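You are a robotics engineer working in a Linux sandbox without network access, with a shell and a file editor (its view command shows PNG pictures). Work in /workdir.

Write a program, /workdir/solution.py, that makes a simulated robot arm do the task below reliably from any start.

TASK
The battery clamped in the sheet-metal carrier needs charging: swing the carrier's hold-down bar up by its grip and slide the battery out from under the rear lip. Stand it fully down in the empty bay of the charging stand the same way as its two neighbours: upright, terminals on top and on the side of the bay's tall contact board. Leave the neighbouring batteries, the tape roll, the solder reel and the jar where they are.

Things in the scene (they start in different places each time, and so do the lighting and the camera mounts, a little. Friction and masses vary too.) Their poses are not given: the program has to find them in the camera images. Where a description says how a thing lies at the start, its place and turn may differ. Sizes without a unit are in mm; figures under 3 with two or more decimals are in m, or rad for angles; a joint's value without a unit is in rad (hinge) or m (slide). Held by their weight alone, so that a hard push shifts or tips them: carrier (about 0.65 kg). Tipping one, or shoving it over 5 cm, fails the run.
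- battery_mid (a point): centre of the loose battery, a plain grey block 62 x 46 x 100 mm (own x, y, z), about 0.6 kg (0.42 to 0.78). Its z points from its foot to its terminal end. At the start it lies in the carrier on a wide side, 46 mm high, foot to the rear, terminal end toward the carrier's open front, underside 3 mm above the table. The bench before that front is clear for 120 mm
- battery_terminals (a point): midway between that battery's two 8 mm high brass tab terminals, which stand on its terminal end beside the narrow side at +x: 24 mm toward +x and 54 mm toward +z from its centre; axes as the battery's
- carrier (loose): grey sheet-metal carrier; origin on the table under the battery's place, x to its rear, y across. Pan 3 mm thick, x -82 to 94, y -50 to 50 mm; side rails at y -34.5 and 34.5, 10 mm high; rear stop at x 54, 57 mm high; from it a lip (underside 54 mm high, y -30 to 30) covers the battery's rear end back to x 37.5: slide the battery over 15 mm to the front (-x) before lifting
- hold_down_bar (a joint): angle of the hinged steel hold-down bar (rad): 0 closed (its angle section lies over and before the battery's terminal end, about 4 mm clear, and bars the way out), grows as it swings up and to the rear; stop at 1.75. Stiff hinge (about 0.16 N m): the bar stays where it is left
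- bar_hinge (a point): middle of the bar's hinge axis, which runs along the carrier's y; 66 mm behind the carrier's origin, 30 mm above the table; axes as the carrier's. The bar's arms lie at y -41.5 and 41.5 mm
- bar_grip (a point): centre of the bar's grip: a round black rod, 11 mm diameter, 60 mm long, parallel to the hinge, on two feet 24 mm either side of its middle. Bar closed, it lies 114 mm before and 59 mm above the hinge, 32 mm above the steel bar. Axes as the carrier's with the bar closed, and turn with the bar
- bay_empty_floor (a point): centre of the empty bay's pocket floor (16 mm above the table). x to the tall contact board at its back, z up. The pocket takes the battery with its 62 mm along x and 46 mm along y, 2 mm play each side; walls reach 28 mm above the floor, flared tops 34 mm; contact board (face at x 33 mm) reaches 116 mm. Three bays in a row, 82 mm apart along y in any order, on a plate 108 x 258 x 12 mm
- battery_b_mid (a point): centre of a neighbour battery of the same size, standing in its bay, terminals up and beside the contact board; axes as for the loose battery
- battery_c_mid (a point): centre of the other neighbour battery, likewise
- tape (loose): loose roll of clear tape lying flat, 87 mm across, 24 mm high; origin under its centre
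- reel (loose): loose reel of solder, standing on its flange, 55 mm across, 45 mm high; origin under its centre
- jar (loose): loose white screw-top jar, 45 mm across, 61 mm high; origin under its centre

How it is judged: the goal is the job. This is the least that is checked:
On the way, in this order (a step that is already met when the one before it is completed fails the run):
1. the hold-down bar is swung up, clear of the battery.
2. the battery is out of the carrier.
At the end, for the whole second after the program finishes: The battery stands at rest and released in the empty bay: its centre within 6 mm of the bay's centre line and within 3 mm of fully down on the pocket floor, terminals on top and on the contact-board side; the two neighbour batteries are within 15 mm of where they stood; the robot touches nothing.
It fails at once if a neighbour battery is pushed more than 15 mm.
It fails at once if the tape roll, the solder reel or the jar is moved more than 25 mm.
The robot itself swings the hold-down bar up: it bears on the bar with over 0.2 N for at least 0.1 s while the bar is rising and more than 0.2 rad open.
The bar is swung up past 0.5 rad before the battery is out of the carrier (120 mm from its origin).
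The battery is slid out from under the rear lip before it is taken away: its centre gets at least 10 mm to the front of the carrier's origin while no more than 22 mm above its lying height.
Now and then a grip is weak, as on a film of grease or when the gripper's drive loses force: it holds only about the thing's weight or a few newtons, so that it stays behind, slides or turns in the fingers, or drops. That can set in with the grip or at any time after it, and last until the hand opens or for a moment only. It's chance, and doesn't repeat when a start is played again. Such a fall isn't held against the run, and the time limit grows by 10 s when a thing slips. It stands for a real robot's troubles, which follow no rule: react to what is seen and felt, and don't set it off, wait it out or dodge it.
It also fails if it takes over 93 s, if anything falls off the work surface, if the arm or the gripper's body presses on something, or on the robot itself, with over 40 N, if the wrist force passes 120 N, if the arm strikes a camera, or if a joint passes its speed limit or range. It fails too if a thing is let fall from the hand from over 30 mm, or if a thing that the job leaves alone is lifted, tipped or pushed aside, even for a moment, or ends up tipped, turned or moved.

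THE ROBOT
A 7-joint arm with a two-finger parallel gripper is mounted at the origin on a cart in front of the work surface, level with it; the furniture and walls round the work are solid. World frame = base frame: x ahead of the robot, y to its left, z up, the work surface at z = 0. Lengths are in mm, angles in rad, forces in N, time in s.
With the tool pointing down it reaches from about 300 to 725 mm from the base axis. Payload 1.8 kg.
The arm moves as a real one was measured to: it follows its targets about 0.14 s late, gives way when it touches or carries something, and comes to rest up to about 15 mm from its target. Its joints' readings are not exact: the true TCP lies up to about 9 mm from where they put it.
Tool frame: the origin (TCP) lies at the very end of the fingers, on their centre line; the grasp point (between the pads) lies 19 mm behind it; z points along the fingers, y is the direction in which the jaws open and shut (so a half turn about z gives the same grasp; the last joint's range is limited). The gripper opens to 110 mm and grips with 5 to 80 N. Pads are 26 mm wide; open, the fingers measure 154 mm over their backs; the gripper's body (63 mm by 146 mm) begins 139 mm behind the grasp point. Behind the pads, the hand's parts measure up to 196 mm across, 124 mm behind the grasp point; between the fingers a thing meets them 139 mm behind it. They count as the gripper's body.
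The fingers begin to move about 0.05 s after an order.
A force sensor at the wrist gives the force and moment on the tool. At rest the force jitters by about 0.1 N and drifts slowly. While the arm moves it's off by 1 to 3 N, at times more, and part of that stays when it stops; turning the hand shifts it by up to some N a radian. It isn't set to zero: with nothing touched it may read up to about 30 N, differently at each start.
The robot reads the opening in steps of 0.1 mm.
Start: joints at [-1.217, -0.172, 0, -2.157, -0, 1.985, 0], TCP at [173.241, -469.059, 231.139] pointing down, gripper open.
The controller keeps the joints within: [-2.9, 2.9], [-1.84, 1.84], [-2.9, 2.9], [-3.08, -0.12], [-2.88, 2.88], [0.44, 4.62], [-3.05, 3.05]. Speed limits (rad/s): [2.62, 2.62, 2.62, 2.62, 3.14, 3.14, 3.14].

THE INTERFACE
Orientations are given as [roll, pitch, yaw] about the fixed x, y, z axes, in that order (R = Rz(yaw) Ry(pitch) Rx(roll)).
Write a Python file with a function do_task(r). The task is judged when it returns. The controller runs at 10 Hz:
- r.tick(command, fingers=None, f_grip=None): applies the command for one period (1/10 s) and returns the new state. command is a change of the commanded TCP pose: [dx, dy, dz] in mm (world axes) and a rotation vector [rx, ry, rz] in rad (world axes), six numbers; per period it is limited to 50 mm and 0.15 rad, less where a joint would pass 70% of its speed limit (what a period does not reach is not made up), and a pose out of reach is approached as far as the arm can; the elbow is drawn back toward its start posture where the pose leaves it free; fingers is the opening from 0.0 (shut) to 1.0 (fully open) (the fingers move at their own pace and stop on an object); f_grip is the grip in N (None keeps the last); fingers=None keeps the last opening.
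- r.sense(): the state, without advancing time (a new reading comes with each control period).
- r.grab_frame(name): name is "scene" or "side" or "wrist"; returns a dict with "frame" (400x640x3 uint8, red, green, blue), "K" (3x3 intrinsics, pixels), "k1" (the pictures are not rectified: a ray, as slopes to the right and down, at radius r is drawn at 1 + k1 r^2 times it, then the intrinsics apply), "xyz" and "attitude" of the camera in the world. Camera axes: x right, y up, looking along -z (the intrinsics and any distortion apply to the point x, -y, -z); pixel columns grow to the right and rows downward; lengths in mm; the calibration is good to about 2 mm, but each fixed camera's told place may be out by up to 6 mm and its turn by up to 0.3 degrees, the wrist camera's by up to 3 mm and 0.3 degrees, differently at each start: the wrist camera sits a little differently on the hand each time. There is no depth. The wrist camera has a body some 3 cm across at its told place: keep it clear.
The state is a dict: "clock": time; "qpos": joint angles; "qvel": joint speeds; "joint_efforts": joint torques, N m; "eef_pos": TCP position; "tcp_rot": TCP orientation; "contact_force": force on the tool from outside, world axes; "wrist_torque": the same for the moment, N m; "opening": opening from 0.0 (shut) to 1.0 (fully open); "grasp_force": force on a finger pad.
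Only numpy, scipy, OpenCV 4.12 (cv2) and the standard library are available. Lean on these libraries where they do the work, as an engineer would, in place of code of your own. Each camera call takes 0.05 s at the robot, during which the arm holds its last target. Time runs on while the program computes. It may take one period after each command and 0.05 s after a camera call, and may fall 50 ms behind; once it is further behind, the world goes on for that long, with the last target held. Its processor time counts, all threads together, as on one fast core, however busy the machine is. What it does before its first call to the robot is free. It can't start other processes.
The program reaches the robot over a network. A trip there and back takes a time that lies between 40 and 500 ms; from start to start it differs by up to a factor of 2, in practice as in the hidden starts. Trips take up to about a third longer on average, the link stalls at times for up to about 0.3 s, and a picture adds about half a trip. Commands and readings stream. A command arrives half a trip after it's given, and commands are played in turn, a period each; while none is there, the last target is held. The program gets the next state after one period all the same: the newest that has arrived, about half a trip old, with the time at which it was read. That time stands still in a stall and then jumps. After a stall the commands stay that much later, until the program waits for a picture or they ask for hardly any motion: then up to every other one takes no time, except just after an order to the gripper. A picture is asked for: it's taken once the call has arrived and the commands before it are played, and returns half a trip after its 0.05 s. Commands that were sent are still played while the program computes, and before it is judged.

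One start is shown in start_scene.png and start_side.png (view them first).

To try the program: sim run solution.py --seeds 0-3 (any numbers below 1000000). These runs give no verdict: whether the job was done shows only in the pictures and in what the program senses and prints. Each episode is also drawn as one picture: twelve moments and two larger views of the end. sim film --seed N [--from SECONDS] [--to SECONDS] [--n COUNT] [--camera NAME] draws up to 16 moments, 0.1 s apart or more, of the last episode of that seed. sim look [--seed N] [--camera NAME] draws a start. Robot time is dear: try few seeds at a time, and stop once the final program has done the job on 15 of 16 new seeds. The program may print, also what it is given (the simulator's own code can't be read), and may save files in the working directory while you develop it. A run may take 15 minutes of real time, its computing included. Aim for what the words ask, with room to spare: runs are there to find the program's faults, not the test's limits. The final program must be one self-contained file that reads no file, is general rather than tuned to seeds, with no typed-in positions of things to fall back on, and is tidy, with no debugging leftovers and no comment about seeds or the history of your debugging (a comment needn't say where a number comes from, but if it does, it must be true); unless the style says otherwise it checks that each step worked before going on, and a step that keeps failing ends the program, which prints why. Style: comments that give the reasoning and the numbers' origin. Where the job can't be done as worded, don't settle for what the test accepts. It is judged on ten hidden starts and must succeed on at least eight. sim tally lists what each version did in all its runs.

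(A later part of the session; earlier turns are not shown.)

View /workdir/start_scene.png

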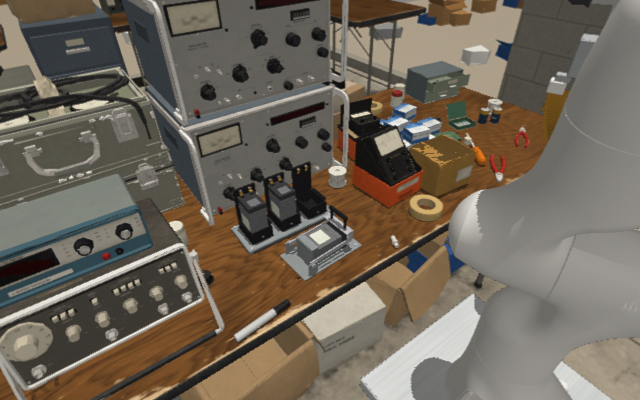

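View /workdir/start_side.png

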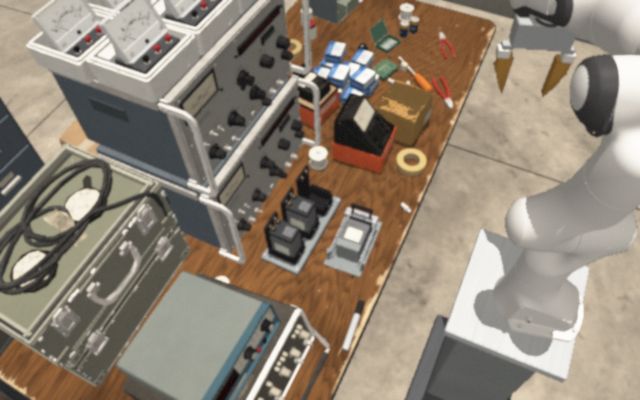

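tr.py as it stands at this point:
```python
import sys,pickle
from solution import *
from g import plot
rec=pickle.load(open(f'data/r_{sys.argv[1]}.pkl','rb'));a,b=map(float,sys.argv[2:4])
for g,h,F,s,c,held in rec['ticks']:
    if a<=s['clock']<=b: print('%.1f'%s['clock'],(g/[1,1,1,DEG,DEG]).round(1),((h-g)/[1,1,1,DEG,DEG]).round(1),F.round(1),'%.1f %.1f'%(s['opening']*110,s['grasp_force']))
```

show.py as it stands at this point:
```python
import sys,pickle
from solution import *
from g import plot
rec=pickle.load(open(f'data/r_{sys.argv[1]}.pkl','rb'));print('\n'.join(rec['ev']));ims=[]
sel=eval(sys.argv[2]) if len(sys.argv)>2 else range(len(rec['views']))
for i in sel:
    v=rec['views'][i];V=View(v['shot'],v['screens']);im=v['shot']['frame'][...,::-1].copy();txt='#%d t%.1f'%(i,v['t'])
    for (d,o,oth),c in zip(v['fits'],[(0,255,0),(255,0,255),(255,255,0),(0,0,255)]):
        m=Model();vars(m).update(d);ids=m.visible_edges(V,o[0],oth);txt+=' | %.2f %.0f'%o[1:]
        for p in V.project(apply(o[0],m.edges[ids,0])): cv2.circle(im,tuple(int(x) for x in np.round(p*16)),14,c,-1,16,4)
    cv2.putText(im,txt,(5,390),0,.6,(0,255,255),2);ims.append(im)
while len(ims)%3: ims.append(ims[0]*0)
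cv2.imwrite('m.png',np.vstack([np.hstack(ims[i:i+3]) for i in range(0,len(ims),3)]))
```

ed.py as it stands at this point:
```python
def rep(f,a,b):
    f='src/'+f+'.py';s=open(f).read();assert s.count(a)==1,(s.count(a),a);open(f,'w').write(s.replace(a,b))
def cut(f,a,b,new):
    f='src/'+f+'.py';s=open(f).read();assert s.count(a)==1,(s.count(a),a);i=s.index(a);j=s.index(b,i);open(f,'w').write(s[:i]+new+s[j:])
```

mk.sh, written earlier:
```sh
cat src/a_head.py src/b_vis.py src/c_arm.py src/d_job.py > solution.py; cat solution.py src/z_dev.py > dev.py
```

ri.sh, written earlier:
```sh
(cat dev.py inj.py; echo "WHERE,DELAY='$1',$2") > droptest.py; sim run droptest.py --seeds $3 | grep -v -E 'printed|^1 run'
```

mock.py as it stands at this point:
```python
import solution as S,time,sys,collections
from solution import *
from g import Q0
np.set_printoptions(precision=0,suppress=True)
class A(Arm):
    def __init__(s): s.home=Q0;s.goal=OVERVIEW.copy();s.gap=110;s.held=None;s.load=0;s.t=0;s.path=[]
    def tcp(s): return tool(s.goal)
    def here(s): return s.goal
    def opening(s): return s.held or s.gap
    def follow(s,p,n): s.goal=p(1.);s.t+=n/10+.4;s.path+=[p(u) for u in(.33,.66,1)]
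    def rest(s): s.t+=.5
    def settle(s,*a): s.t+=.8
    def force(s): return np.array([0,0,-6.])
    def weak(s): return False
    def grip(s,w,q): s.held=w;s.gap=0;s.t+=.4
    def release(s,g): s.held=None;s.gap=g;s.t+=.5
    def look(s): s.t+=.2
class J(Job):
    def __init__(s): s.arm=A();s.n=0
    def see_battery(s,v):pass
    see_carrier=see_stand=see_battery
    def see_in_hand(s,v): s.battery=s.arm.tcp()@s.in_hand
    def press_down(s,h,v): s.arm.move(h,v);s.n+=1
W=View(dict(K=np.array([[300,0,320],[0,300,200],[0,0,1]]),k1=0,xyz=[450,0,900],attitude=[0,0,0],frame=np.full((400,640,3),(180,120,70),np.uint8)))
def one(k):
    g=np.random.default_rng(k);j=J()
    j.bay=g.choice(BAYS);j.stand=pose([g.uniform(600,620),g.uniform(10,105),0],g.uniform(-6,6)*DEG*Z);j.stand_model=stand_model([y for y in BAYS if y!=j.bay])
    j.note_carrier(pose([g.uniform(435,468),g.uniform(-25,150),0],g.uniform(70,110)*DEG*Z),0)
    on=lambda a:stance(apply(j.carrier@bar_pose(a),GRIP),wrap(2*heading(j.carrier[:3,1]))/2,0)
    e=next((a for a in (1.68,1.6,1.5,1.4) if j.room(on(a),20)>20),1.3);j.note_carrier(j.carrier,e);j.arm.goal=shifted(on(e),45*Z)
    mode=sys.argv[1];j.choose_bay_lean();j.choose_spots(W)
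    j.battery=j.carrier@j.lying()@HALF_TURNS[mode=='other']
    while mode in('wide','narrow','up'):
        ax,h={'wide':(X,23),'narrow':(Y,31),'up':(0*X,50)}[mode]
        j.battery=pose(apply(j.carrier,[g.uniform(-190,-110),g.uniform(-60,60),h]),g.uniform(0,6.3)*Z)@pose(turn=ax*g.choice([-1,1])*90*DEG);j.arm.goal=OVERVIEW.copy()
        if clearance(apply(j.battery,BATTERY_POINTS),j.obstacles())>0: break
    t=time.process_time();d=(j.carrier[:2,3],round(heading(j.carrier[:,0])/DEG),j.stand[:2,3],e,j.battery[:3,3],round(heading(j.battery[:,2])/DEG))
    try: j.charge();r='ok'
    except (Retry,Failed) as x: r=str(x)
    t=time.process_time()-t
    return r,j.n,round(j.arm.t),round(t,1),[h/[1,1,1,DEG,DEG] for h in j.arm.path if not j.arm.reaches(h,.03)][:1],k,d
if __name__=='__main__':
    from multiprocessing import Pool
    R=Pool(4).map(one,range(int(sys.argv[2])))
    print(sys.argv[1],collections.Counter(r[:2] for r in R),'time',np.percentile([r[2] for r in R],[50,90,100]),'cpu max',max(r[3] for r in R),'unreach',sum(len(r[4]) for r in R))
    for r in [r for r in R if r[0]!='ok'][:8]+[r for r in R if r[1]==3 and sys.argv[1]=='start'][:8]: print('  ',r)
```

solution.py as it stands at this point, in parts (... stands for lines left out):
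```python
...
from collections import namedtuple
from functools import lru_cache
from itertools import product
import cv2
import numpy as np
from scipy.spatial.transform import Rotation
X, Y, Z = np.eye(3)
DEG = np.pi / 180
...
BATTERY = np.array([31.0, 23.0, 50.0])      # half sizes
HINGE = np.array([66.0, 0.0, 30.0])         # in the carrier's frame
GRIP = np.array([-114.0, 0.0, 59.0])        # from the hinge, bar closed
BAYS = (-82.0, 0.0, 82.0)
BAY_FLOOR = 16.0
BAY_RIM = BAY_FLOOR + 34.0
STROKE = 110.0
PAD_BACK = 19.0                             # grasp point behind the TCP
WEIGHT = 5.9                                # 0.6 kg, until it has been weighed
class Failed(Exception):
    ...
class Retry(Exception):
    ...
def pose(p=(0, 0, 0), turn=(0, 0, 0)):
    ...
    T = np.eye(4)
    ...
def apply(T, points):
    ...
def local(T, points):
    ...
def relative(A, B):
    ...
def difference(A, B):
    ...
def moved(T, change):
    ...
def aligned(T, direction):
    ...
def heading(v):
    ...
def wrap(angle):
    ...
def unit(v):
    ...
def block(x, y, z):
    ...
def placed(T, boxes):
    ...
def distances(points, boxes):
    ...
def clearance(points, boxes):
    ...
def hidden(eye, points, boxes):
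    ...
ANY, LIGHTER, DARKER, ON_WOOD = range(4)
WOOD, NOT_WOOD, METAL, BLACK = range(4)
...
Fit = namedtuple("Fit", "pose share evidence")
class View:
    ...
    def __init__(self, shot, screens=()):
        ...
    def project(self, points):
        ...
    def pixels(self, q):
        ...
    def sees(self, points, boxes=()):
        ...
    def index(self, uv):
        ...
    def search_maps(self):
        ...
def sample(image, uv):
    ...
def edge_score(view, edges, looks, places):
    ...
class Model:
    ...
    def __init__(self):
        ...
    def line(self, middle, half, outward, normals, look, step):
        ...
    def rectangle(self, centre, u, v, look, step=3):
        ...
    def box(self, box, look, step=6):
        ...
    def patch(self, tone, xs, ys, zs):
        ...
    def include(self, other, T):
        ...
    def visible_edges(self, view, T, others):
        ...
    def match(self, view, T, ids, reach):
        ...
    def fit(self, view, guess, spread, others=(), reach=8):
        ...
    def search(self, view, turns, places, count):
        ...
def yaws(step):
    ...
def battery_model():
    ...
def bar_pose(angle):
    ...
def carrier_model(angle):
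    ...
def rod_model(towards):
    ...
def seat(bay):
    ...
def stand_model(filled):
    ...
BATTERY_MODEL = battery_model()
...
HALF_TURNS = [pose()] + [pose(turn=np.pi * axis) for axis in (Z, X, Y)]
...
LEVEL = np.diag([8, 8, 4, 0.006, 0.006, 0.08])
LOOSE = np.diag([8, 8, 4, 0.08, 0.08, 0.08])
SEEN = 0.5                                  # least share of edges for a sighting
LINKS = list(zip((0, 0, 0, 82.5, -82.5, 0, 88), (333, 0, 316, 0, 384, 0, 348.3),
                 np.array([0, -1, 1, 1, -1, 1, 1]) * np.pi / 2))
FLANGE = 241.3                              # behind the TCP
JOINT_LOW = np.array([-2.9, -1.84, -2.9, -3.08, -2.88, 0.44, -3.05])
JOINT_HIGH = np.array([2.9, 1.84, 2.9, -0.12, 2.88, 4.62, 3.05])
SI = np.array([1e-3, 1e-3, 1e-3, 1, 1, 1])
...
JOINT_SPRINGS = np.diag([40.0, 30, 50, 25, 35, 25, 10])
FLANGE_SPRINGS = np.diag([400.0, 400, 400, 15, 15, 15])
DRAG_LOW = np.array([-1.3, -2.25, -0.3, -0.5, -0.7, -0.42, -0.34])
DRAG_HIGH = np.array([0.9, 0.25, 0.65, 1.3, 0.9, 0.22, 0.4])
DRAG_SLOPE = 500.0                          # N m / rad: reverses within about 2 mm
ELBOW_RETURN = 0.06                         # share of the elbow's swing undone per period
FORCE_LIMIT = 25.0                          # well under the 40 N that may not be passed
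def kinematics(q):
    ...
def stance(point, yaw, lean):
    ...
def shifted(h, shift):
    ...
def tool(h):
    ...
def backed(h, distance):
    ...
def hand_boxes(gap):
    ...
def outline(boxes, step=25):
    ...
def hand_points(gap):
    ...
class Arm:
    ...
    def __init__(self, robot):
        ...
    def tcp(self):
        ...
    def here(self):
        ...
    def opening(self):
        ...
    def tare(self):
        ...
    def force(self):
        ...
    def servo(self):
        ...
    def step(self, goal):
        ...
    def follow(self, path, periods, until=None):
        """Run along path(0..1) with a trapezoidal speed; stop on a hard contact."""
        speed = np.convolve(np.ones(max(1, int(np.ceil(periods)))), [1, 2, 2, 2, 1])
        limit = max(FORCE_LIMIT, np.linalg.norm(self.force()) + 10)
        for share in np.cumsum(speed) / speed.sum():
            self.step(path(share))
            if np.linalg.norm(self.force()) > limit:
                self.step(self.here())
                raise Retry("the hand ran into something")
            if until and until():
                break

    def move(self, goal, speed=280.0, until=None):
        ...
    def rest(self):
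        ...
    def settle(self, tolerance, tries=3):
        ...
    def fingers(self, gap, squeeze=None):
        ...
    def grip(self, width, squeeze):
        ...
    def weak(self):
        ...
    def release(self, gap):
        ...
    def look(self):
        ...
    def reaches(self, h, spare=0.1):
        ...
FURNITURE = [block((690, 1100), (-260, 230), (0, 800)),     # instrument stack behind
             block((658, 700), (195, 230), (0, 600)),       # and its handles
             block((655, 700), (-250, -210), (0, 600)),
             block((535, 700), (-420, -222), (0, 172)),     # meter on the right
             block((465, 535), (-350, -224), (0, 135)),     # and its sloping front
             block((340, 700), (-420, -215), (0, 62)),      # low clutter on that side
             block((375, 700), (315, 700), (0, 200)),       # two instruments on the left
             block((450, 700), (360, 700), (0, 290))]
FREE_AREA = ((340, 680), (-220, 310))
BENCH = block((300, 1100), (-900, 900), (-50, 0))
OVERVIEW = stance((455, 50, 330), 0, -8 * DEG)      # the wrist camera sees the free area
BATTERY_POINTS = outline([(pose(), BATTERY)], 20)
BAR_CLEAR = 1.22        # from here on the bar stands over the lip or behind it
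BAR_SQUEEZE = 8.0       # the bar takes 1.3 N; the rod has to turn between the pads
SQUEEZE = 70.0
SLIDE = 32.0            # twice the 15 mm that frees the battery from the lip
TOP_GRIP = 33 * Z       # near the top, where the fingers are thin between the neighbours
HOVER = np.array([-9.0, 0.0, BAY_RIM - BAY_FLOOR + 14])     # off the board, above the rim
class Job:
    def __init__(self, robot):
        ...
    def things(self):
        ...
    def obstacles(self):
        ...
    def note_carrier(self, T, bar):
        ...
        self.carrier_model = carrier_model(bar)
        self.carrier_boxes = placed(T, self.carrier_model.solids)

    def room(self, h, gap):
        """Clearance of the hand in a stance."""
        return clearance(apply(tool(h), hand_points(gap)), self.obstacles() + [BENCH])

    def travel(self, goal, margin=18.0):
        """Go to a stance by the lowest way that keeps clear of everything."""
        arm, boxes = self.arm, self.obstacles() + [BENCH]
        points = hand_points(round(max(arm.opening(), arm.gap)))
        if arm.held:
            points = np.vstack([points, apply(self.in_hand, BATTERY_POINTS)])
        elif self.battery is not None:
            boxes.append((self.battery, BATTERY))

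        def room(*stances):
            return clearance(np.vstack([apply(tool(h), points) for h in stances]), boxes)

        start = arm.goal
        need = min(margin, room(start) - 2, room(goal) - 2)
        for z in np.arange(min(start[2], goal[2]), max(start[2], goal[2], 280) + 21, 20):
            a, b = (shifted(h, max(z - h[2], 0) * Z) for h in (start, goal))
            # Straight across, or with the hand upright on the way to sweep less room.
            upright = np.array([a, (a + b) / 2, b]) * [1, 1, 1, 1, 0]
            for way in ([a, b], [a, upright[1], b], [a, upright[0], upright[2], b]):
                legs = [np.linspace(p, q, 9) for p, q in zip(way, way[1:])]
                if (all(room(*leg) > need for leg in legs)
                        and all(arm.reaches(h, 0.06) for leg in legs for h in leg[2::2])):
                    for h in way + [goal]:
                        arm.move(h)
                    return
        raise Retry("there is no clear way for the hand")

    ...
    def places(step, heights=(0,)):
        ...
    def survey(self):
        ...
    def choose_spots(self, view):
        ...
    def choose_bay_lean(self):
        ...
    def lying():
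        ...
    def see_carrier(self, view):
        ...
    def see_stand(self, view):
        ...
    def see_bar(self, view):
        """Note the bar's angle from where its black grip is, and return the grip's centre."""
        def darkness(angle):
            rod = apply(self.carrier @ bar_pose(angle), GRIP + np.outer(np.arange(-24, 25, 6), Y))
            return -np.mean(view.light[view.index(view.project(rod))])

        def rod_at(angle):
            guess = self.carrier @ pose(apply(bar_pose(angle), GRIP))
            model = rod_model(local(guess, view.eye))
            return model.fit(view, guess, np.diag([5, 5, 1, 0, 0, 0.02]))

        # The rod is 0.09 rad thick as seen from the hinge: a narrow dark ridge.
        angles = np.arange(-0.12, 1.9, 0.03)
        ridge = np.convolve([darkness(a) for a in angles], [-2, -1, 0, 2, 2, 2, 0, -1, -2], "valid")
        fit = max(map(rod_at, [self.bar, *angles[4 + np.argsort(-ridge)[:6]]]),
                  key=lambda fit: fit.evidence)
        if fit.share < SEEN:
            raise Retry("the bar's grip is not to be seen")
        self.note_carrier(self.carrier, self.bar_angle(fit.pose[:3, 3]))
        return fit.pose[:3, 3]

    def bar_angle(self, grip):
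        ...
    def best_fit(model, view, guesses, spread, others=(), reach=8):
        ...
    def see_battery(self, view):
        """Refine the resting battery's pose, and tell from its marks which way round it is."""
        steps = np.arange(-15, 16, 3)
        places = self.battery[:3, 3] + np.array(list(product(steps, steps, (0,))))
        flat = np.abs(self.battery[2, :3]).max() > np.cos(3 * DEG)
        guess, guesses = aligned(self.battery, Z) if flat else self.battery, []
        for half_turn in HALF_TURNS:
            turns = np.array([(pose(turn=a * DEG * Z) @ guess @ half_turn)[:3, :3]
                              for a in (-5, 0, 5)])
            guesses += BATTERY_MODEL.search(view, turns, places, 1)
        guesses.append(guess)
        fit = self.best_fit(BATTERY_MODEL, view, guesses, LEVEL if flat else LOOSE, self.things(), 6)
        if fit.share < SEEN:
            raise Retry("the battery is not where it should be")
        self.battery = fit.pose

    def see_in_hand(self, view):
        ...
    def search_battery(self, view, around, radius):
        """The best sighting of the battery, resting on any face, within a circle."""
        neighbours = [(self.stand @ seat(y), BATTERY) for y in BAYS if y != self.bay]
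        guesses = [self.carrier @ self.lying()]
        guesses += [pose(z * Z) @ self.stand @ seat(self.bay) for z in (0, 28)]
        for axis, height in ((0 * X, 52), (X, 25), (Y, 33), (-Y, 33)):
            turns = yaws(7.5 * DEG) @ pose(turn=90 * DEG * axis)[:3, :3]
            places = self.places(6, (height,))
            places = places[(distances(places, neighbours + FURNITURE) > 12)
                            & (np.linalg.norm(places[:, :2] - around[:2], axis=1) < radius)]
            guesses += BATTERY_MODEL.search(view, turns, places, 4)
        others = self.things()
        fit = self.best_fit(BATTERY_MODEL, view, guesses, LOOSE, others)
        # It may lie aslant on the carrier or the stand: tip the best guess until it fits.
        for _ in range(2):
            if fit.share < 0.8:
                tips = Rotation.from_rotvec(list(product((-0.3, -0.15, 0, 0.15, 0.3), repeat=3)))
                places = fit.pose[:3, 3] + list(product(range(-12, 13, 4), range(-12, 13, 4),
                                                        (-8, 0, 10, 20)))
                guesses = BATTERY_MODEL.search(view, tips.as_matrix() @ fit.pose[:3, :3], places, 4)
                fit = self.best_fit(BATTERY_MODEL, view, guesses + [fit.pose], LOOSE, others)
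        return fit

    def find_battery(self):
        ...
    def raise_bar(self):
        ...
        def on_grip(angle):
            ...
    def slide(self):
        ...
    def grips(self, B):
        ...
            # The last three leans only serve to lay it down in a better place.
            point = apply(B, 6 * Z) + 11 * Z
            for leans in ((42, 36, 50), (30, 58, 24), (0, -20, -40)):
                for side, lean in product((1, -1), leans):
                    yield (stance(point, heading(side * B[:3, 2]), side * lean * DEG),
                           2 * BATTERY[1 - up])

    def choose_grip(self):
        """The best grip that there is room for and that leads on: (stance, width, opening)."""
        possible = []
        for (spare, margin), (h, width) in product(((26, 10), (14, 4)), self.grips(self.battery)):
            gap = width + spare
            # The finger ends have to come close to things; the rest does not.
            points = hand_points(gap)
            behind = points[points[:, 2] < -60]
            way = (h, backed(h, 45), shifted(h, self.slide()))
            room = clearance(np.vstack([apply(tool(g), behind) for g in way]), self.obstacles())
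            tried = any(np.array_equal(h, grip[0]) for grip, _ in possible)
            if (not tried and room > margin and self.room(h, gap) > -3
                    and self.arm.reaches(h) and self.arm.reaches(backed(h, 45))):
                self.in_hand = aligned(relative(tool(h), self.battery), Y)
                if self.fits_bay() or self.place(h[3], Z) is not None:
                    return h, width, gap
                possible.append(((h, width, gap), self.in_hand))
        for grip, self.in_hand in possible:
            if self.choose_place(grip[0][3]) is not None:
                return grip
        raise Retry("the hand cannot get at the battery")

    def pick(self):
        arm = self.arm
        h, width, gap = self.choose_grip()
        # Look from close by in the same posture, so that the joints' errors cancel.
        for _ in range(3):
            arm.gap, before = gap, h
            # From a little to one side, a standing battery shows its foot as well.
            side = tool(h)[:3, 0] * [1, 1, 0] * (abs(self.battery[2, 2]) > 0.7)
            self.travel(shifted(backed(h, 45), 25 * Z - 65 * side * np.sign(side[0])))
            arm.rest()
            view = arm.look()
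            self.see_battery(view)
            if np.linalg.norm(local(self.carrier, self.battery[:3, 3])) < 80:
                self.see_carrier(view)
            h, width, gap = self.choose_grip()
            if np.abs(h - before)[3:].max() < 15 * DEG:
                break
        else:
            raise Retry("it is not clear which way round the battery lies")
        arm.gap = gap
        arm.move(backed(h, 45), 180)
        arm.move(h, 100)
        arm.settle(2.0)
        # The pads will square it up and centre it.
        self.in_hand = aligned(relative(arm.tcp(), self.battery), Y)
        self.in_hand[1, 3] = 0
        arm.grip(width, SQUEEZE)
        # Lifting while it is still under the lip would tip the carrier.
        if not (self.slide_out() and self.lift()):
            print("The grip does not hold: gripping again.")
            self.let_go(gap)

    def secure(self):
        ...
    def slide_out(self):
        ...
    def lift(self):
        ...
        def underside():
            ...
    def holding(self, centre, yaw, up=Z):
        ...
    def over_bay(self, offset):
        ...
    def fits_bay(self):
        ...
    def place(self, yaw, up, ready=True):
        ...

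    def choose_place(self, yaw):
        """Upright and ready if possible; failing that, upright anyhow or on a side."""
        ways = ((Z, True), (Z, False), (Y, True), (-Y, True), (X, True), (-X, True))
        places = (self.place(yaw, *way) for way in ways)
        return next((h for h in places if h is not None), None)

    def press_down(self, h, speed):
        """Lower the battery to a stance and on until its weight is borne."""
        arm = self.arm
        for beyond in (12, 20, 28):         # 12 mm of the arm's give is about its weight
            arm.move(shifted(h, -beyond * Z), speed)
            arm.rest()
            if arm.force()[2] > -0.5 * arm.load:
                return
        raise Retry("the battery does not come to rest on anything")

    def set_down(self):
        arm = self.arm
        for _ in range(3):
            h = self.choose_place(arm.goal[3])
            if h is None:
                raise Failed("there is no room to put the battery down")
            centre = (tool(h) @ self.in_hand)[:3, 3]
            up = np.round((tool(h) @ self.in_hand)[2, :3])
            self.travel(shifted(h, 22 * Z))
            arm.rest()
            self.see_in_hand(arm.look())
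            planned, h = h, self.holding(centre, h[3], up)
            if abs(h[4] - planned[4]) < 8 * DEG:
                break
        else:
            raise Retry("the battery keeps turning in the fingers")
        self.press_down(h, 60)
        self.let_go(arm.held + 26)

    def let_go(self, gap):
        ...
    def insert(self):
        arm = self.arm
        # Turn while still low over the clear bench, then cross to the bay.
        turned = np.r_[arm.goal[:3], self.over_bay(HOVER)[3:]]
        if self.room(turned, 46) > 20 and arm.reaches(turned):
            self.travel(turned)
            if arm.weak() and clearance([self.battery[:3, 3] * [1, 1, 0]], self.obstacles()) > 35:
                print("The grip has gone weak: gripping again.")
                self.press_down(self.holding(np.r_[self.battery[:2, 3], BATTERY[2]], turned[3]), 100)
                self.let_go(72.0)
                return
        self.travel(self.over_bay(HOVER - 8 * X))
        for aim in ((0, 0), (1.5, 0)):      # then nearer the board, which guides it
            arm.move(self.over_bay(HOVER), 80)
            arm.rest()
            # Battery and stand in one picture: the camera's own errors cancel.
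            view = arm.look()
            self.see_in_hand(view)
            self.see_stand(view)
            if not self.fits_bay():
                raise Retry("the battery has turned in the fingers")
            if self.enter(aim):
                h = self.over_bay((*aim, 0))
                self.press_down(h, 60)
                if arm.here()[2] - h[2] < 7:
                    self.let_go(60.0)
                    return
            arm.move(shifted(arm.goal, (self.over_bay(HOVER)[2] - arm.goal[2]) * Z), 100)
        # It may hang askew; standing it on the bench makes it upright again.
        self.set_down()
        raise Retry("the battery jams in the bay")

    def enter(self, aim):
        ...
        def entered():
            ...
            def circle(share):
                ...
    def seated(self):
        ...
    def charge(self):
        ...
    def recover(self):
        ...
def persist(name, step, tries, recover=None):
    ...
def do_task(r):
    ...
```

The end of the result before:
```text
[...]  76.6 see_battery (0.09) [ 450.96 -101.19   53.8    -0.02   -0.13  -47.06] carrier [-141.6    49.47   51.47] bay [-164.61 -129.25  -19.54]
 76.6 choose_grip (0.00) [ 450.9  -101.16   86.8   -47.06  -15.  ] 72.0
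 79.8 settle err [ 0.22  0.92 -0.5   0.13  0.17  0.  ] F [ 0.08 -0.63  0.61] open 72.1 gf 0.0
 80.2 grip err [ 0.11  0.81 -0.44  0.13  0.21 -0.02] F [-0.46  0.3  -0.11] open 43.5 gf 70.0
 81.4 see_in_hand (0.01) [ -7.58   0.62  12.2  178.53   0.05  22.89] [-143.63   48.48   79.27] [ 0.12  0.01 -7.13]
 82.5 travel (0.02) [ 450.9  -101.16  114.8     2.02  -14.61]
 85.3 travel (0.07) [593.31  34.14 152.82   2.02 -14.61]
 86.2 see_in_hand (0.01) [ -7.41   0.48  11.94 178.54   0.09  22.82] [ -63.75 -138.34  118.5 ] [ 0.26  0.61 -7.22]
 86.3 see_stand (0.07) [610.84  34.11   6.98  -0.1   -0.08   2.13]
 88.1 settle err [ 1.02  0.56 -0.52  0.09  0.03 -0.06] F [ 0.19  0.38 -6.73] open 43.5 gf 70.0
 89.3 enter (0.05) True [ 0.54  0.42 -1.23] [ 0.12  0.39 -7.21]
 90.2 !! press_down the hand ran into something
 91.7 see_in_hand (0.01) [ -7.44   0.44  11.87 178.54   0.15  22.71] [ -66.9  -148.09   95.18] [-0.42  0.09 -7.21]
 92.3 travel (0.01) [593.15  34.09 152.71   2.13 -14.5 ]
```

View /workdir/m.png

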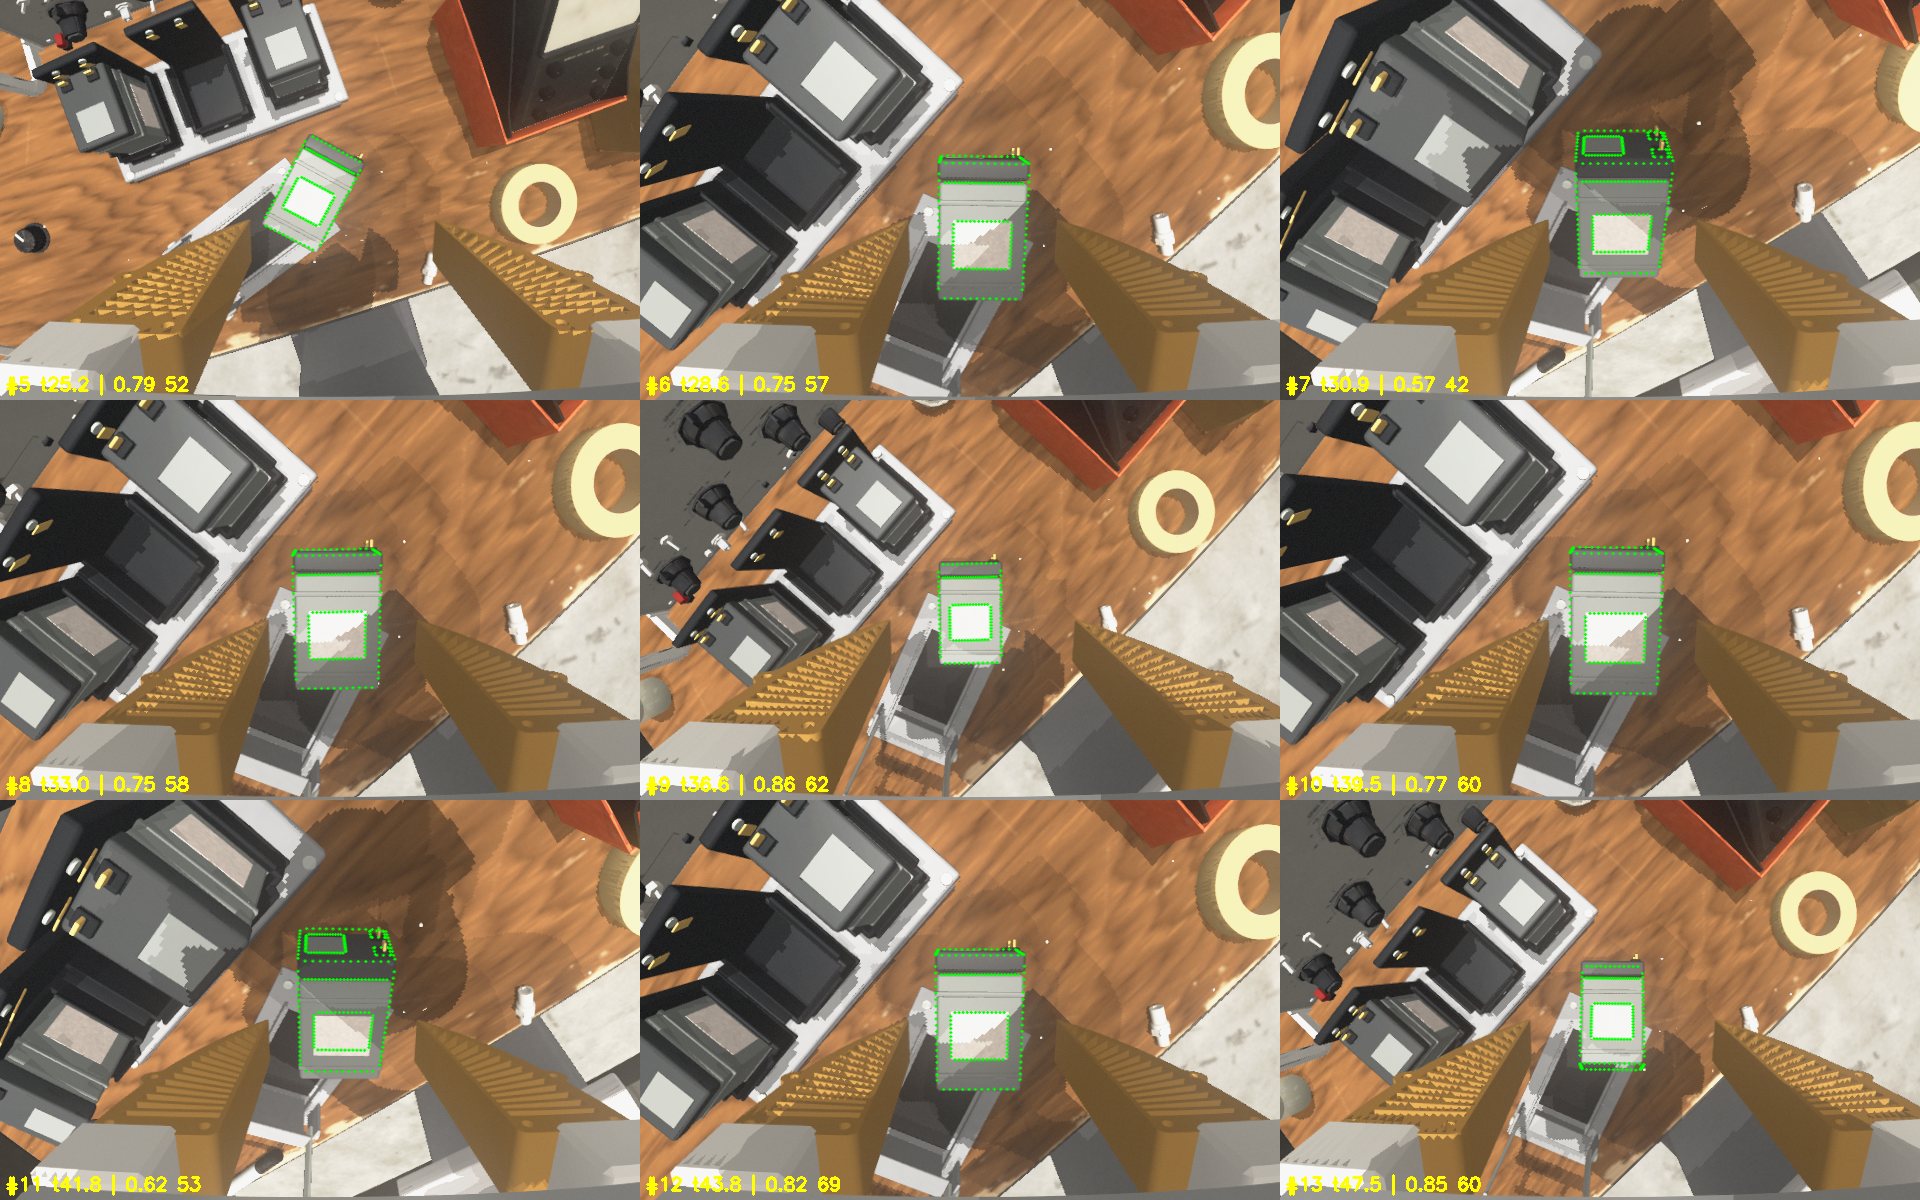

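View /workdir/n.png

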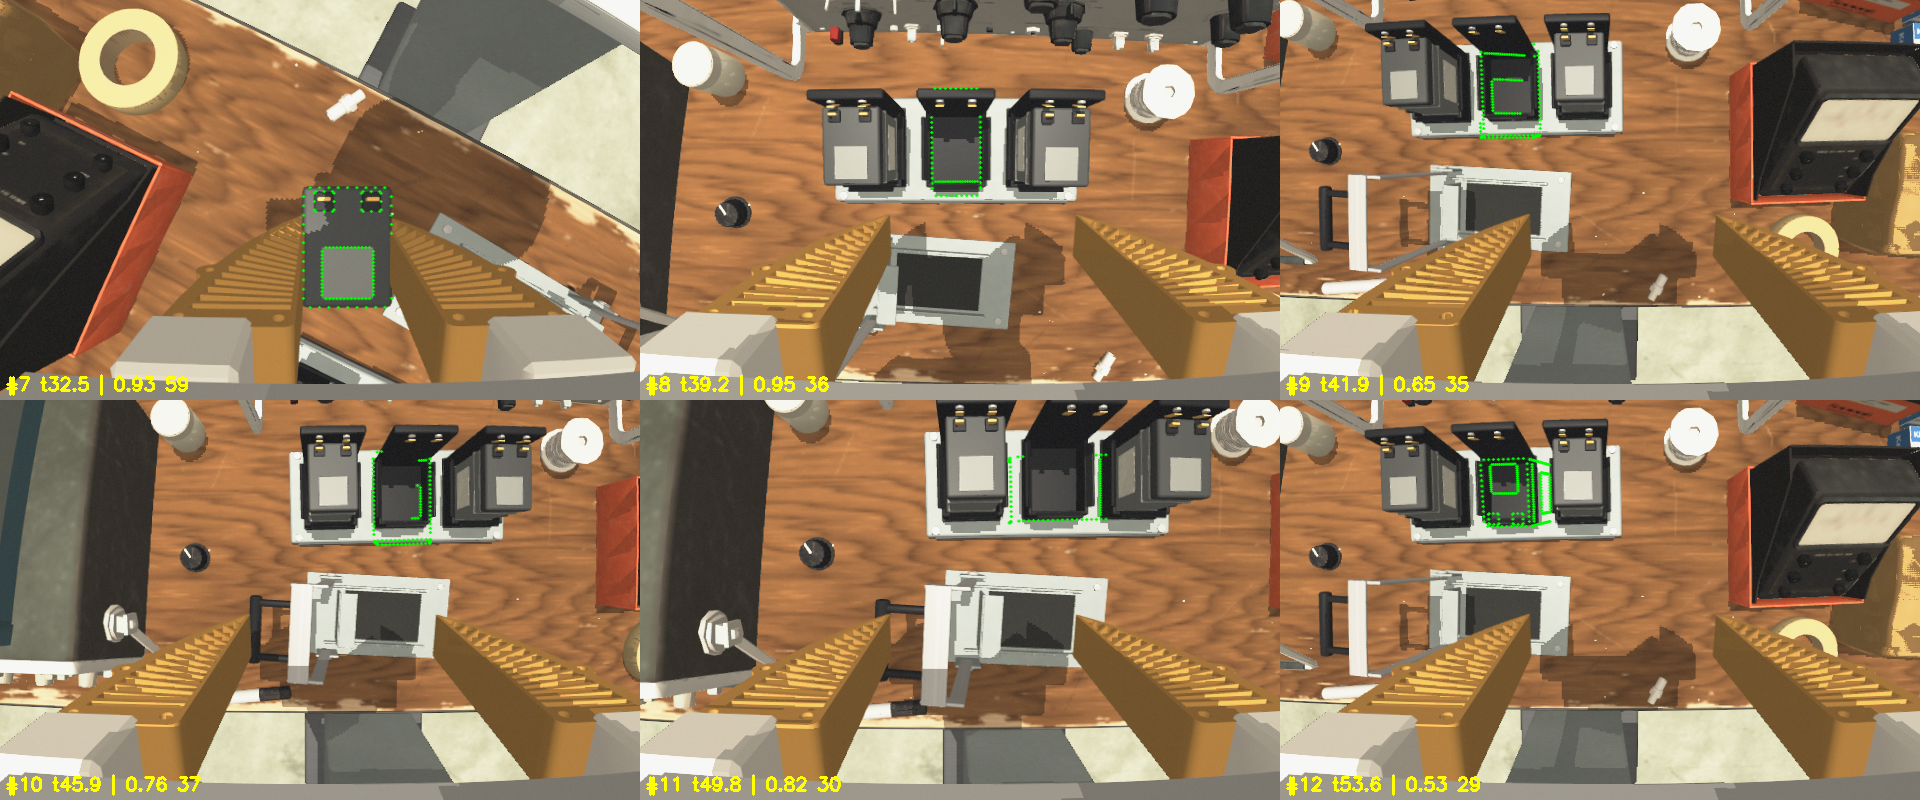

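```bash
cd /workdir; sim film --seed 17 --from 36 --to 37.5 --n 16 --camera scene | tee out.txt; cp $(grep -oP '/workdir\S+png' out.txt) m.png; python3 tr.py 59841 35.5 37;python3 tr.py 26482 89.4 90.6;  python3 show.py 29659 '[0]' | sed -n '4,12p';cp $(grep -oP '/workdir\S+png' out.txt) m.png
```

View /workdir/m.png

```text
picture: /workdir/pics/part_1_17.png
35.6 [461.5 -84.4 187.3   1.  -15.3] [  0.7   0.1 -48.2  -0.5   1. ] [-0.   1.1 -6.3] 43.5 70.0
35.7 [461.5 -84.4 208.3   1.  -15.3] [  2.2  -0.6 -48.8  -0.3   1.1] [-0.1 -0.9 -6.2] 43.5 70.0
35.8 [461.5 -84.4 223.3   1.  -15.3] [  3.6  -1.9 -39.   -0.2   0.9] [-0.   0.2 -6.2] 43.5 70.0
35.9 [461.5 -84.4 232.3   1.  -15.3] [  4.3  -3.2 -23.8  -0.2   0.5] [-2.  -0.9 -2.8] 43.5 70.0
36.0 [461.5 -84.4 235.3   1.  -15.3] [ 3.8 -3.1 -8.  -0.4  0.1] [-0.6 -0.7 -2.4] 43.5 70.0
36.1 [463.7 -82.  235.3   1.  -15.3] [ 0.7 -3.9  2.9 -0.7 -0.3] [-2.  -1.  -3.3] 43.5 70.0
36.2 [470.4 -74.9 235.3   1.  -15.3] [-5.5 -9.3  5.7 -0.8 -0.5] [-1.3 -1.1 -4.4] 43.5 70.0
36.3 [481.5 -63.1 235.3   1.  -15.3] [-15.9 -17.1   4.5  -0.7  -0.4] [-2.3 -1.9 -5. ] 43.5 70.0
36.4 [497.1 -46.6 235.3   1.  -15.3] [-25.2 -25.6   5.8  -0.4  -0.8] [-2.4  0.   0.8] 48.3 0.0
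36.5 [514.9 -27.7 235.3   1.  -15.3] [-30.7 -32.4  11.8  -0.2  -1.5] [-1.1 -0.1  1.4] 49.0 0.0
36.6 [532.7  -8.8 235.3   1.  -15.3] [-33.5 -35.5  16.7  -0.1  -2. ] [-2.1 -2.8  0.8] 49.0 0.0
36.7 [550.5  10.1 235.3   1.  -15.3] [-34.3 -35.7  18.9  -0.1  -2.1] [-1.8 -1.2  0.5] 49.0 0.0
36.9 [566.   26.6 235.3   1.  -15.3] [-14.7 -13.2  17.2   0.1  -1.9] [ 0.4 -0.7  1.7] 2.9 0.0
37.0 [566.   26.6 235.3   1.  -15.3] [-2.8  1.  11.2  0.3 -1.3] [0.  1.1 0.7] 0.5 0.0
89.4 [610.1  34.7 123.1   2.1 -14.6] [ 0.6  0.4 -0.5  0.   0.1] [ 0.6  0.3 -6.9] 43.5 70.0
89.5 [610.1  34.7 121.2   2.1 -14.6] [0.7 0.5 1.4 0.  0. ] [ 0.2  0.3 -7. ] 43.5 70.0
89.6 [610.1  34.7 118.    2.1 -14.6] [0.8 0.4 4.6 0.  0. ] [ 0.3  0.4 -6.5] 43.5 70.0
89.7 [610.1  34.7 113.5   2.1 -14.6] [ 0.9  0.4  8.2  0.  -0. ] [ 0.2  0.2 -5.9] 43.5 70.0
89.8 [610.1  34.7 108.3   2.1 -14.6] [ 0.9  0.4 11.   0.  -0.1] [ 0.1 -0.2 -6. ] 43.5 70.0
89.9 [610.1  34.7 103.1   2.1 -14.6] [ 0.7  0.4 12.   0.  -0.1] [-0.2 -0.7 -5.8] 43.5 70.0
90.0 [610.1  34.7  98.6   2.1 -14.6] [ 0.4  0.3 11.1  0.  -0.1] [ 0.2  0.2 -7.4] 43.5 70.0
90.1 [610.1  34.7  95.4   2.1 -14.6] [ 0.2  0.2  8.5  0.  -0. ] [-15.5   2.6  21.5] 43.5 70.0
90.2 [610.3  34.9 103.9   2.1 -14.6] [ 1.6  0.4 -0.1  0.  -0.3] [-3.9 -0.1 -0.9] 43.5 70.0
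90.3 [610.3  34.9 103.9   2.1 -14.6] [ 1.6  0.4  0.   0.  -0.3] [ 0.5  0.3 -7.1] 43.5 70.0
90.4 [610.3  34.9 103.9   2.1 -14.6] [ 1.2  0.3  0.2  0.  -0.1] [-0.   0.4 -7.3] 43.5 70.0
90.5 [610.3  34.9 103.9   2.1 -14.6] [ 1.1  0.3  0.3  0.  -0.1] [ 0.2  0.3 -7. ] 43.5 70.0
  5.5 see_bar (0.02) [-45.94   1.13  95.66] 0.05286529148395214
  7.1 settle err [ 0.35  0.18 -1.24 -0.02  0.07  0.02] F [-0.11 -0.14 -0.21] open 36.0 gf 0.0
  7.5 grip err [ 0.4   0.37 -1.12 -0.08  0.03  0.04] F [ 0.19  0.36 -0.23] open 8.7 gf 8.0
  8.4 INJECT
 10.8 release err [ 0.2  -0.19  0.28  0.12  0.03 -0.12] F [0.33 0.26 0.12] open 19.1 gf 0.0
 11.5 raise_bar (0.18) 1.6584478520000878
 11.5 choose_grip (0.01) [460.2   31.69  37.67 -81.21  42.  ] 88.0
 14.6 travel (0.07) [464.81   1.94  96.11 -81.21  42.  ]
 15.2 see_battery (0.20) [ 458.86   36.06   29.1   -10.07  122.39 -122.33] carrier [ 0.12  0.76 25.81] bay [-153.08  -93.64  -43.1 ]
```

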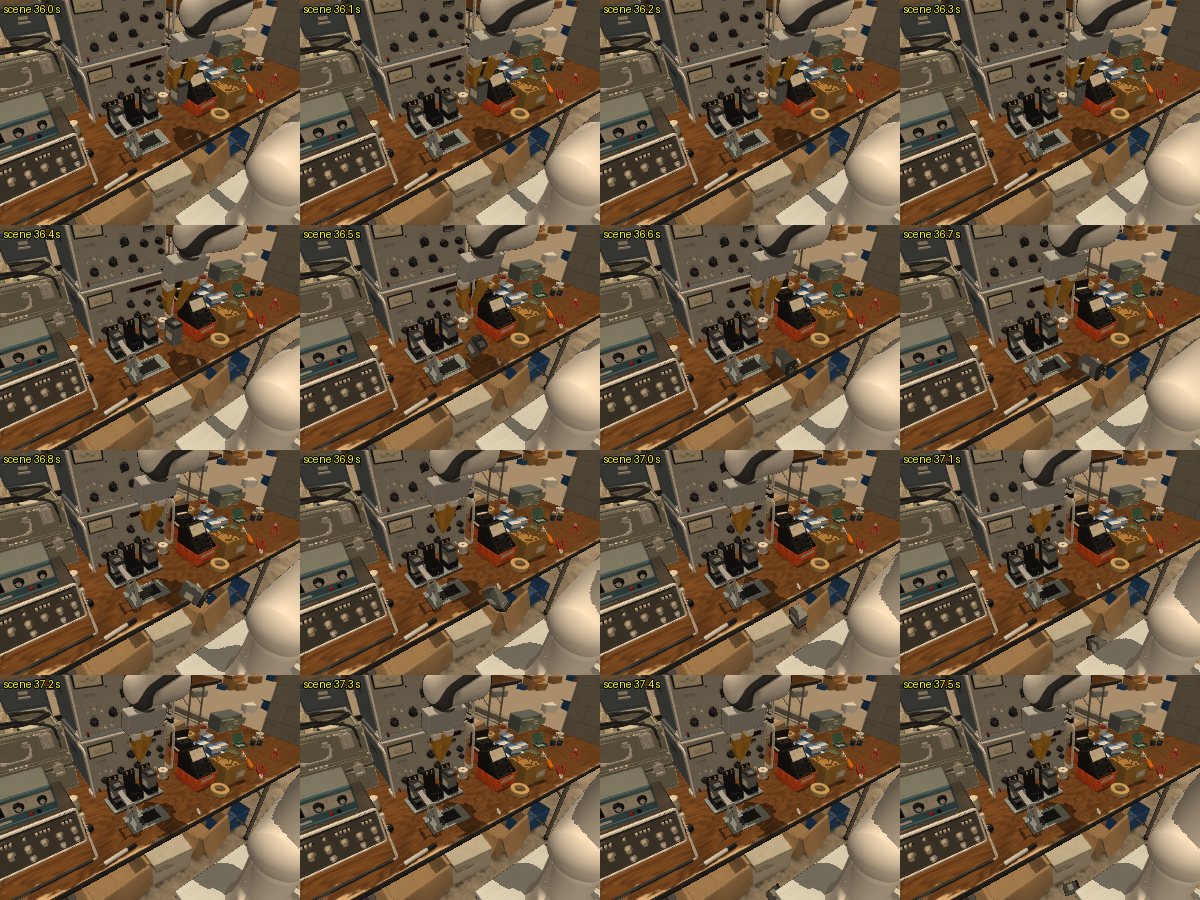

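```bash
cd /workdir; python3 - <<'E'
from ed import *
rep('c_arm','''            self.step(path(share))
            if np.linalg.norm(self.force()) > limit:''','''            before = np.linalg.norm(self.force())
            self.step(path(share))
            # Two readings running, as a plain touch-down gives a brief spike.
            if min(before, np.linalg.norm(self.force())) > limit:''')
cut('d_job','    def travel','        arm, boxes','''    def travel(self, goal, margin=18.0, speed=280.0, detours=()):
        """Go to a stance by the lowest clear way: direct, or by one of the lists of points."""
''')
cut('d_job','            for way in ([a, b]','                legs','''            ways = [[a, b], [a, upright[1], b], [a, upright[0], upright[2], b]]
            ways += [[a, *(np.r_[p[:2], b[2:]] for p in detour), b] for detour in detours]
            for way in ways:
''')
rep('d_job','''                        arm.move(h)
                    return''','''                        arm.move(h, speed)
                    return''')
rep('d_job','''        self.travel(self.over_bay(HOVER - 8 * X))
''','''        # Along the front of the stand where the raised bar leaves room, rather than
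        # high over the neighbours: a fall from there can carry it off the bench.
        side = np.clip(local(self.stand, arm.goal[:3])[1], -145, 145)
        lane = apply(self.stand, [(-79, side, 0), (-79, self.bay, 0)])
        self.travel(self.over_bay(HOVER - 8 * X), 12, 200, (lane[1:], lane))
''')
cut('d_job','    def choose_grip','    def pick','''    def roomy_grips(self):
        """The grips that the hand has room for, as (stance, width, opening)."""
        boxes, tight = self.obstacles(), []
        for h, width in self.grips(self.battery):
            way = (h, backed(h, 45), shifted(h, self.slide()))

            def clear(gap, margin):
                # The finger ends have to come close to things; the rest does not.
                points = hand_points(gap)
                behind = np.vstack([apply(tool(g), points[points[:, 2] < -60]) for g in way])
                return (clearance(behind, boxes) > margin and self.room(h, gap) > -3
                        and all(map(self.arm.reaches, way[:2])))

            if clear(width + 26, 10):
                yield h, width, width + 26
            elif clear(width + 14, 4):
                tight.append((h, width, width + 14))
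        yield from tight

    def choose_grip(self, planned=None):
        """The best grip that leads on; one like `planned` if that is still possible."""
        if planned is not None:
            for grip in self.roomy_grips():
                if grip[0][4] == planned[4] and abs(grip[0][3] - planned[3]) < 15 * DEG:
                    return grip
        roundabout = []
        for grip in self.roomy_grips():
            self.in_hand = aligned(relative(tool(grip[0]), self.battery), Y)
            if self.fits_bay() or self.place(grip[0][3], Z) is not None:
                return grip
            roundabout.append((grip, self.in_hand))
        for grip, self.in_hand in roundabout:
            if self.choose_place(grip[0][3]) is not None:
                return grip
        raise Retry("the hand cannot get at the battery")

''')
rep('d_job','''            h, width, gap = self.choose_grip()
            if np''','''            h, width, gap = self.choose_grip(before)
            if np''')
rep('d_job','''        fit = max(map(rod_at, [self.bar, *angles[4 + np.argsort(-ridge)[:6]]]),
                  key=lambda fit: fit.evidence)
''','''        rival = max(map(rod_at, angles[4 + np.argsort(-ridge)[:6]]), key=lambda f: f.evidence)
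        fit = rod_at(self.bar)
        if rival.share > fit.share + 0.2:
            fit = rival
''')
rep('d_job','''        fit = self.best_fit(BATTERY_MODEL, view, guesses, LEVEL if flat else LOOSE, self.things(), 6)
''','''        others = self.things()
        fit = self.best_fit(BATTERY_MODEL, view, guesses, LEVEL if flat else LOOSE, others, 6)
        aslant = BATTERY_MODEL.fit(view, fit.pose, LOOSE, others, 6)
        if aslant.share > fit.share + 0.08:
            fit = aslant
''')
cut('d_job','''        others = self.things()
        fit = self.best_fit(BATTERY_MODEL, view, guesses, LOOSE, others)''','        # It may lie aslant','''        others = self.things()

        def fit_free(guess):
            # The empty pocket has much the battery's outline, but it cannot lie in its walls.
            fit = BATTERY_MODEL.fit(view, guess, LOOSE, others)
            shift, turn = np.split(difference(fit.pose, self.stand @ seat(self.bay)), 2)
            in_bay = np.hypot(*shift[:2]) < 10 and np.linalg.norm(turn) < 0.3
            free = in_bay or clearance(apply(fit.pose, BATTERY_POINTS), others) > -11
            return fit if free else Fit(guess, 0.0, 0.0)

        fit = max(map(fit_free, guesses), key=lambda f: f.evidence)
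''')
rep('d_job','''                fit = self.best_fit(BATTERY_MODEL, view, guesses + [fit.pose], LOOSE, others)''','''                fit = max(map(fit_free, guesses + [fit.pose]), key=lambda f: f.evidence)''')
rep('d_job','''        self.press_down(h, 60)
        self.let_go(arm''','''        self.press_down(h)
        self.let_go(arm''')
rep('d_job','self.press_down(h, 60)','self.press_down(h)')
rep('d_job','turned[3]), 100)','turned[3]))')
rep('d_job','def press_down(self, h, speed)','def press_down(self, h)')
rep('d_job','-beyond * Z), speed)','-beyond * Z), 42)')
E
sh mk.sh; sed -i 's/def follow(s,p,n)/def follow(s,p,n,u=None)/; s/def press_down(s,h,v): s.arm.move(h,v)/def press_down(s,h): s.arm.move(h,42)/' mock.py; export OMP_NUM_THREADS=1; python3 mock.py start 120 | head -3;  python3 mock.py wide 40 | head -1
sh ri.sh raise_bar 3 18; sh ri.sh set_down 13 16; sh ri.sh set_down 19 19; sh ri.sh enter 5 20;  sh ri.sh insert 40 17
```

```text
start Counter({('ok', 2): 114, ('the hand cannot get at the battery', 0): 4, ('ok', 3): 2}) time [33. 37. 46.] cpu max 1.2 unreach 3
   ('the hand cannot get at the battery', 0, 0, 1.0, [], 16, (array([456., -21.]), 105, array([609.,  19.]), 1.68, array([456., -21.,  26.]), -75))
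   ('the hand cannot get at the battery', 0, 0, 1.1, [], 49, (array([457., -23.]), 101, array([612.,  47.]), 1.68, array([457., -23.,  26.]), -79))
wide Counter({('ok', 2): 21, ('ok', 3): 11, ('the hand cannot get at the battery', 0): 8}) time [31. 41. 44.] cpu max 0.5 unreach 5
seed 18: ran (47.63 s, 1.27 s of it while the program computed)
  peaks (forces smoothed over 0.04 s; joint_speed as a share of its limit): {'wrist_N': 9.15, 'joint_speed': 0.56}
    Done: the battery stands in the bay.
    tag 25553 66.93] bay [ 2.26  0.99 -0.97] weak [7.9] [8.2]
seed 18 drawn, picture: /workdir/pics/film_28_18.png
seed 16: ran (73.28 s, 3.88 s of it while the program computed)
  peaks (forces smoothed over 0.04 s; joint_speed as a share of its limit): {'wrist_N': 10.9, 'joint_speed': 0.72}
    moving the battery: it slipped out of the fingers
    Done: the battery stands in the bay.
    tag 26482 65.66] bay [ 2.15 -0.69 -3.39] weak [21.5] [21.8]
seed 16 drawn, picture: /workdir/pics/film_29_16.png
seed 19: ran (31.84 s, 2.18 s of it while the program computed)
  peaks (forces smoothed over 0.04 s; joint_speed as a share of its limit): {'wrist_N': 5.58, 'joint_speed': 0.59}
    moving the battery: the battery is not to be seen in the hand
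    moving the battery: the battery is not to be seen in the hand
    moving the battery: the battery is not to be seen in the hand
    moving the battery: the battery is not to be seen in the hand
    moving the battery: the battery is not to be seen in the hand
    moving the battery: the battery is not to be seen in the hand
    Stopped: moving the battery failed 6 times.
    tag 19640  is not to be seen in the hand weak [20.6] [20.9]
seed 19 drawn, picture: /workdir/pics/film_30_19.png
seed 20: ran (33.17 s, 11.35 s of it while the program computed)
  peaks (forces smoothed over 0.04 s; joint_speed as a share of its limit): {'wrist_N': 3.15, 'joint_speed': 0.25}
    moving the battery: the hand cannot get at the battery
    moving the battery: the hand cannot get at the battery
    moving the battery: the hand cannot get at the battery
    moving the battery: the hand cannot get at the battery
    moving the battery: the hand cannot get at the battery
    moving the battery: the hand cannot get at the battery
    Stopped: moving the battery failed 6 times.
    tag 51064 hand cannot get at the battery weak [] []
seed 20 drawn, picture: /workdir/pics/film_31_20.png
seed 17: stopped at 103.01 s: out of time (103.01 s, 10.56 s of it while the program computed)
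  peaks (forces smoothed over 0.04 s; joint_speed as a share of its limit): {'wrist_N': 17.02, 'joint_speed': 0.58}
    moving the battery: it slipped out of the fingers
    moving the battery: the hand cannot get at the battery
    moving the battery: it is not clear which way round the battery lies
    moving the battery: the battery is not where it should be
    tag 59841 1 -85.12  53.03  55.15 -55.47] weak [36.8] [37.1]
seed 17 drawn, picture: /workdir/pics/film_32_17.png
```

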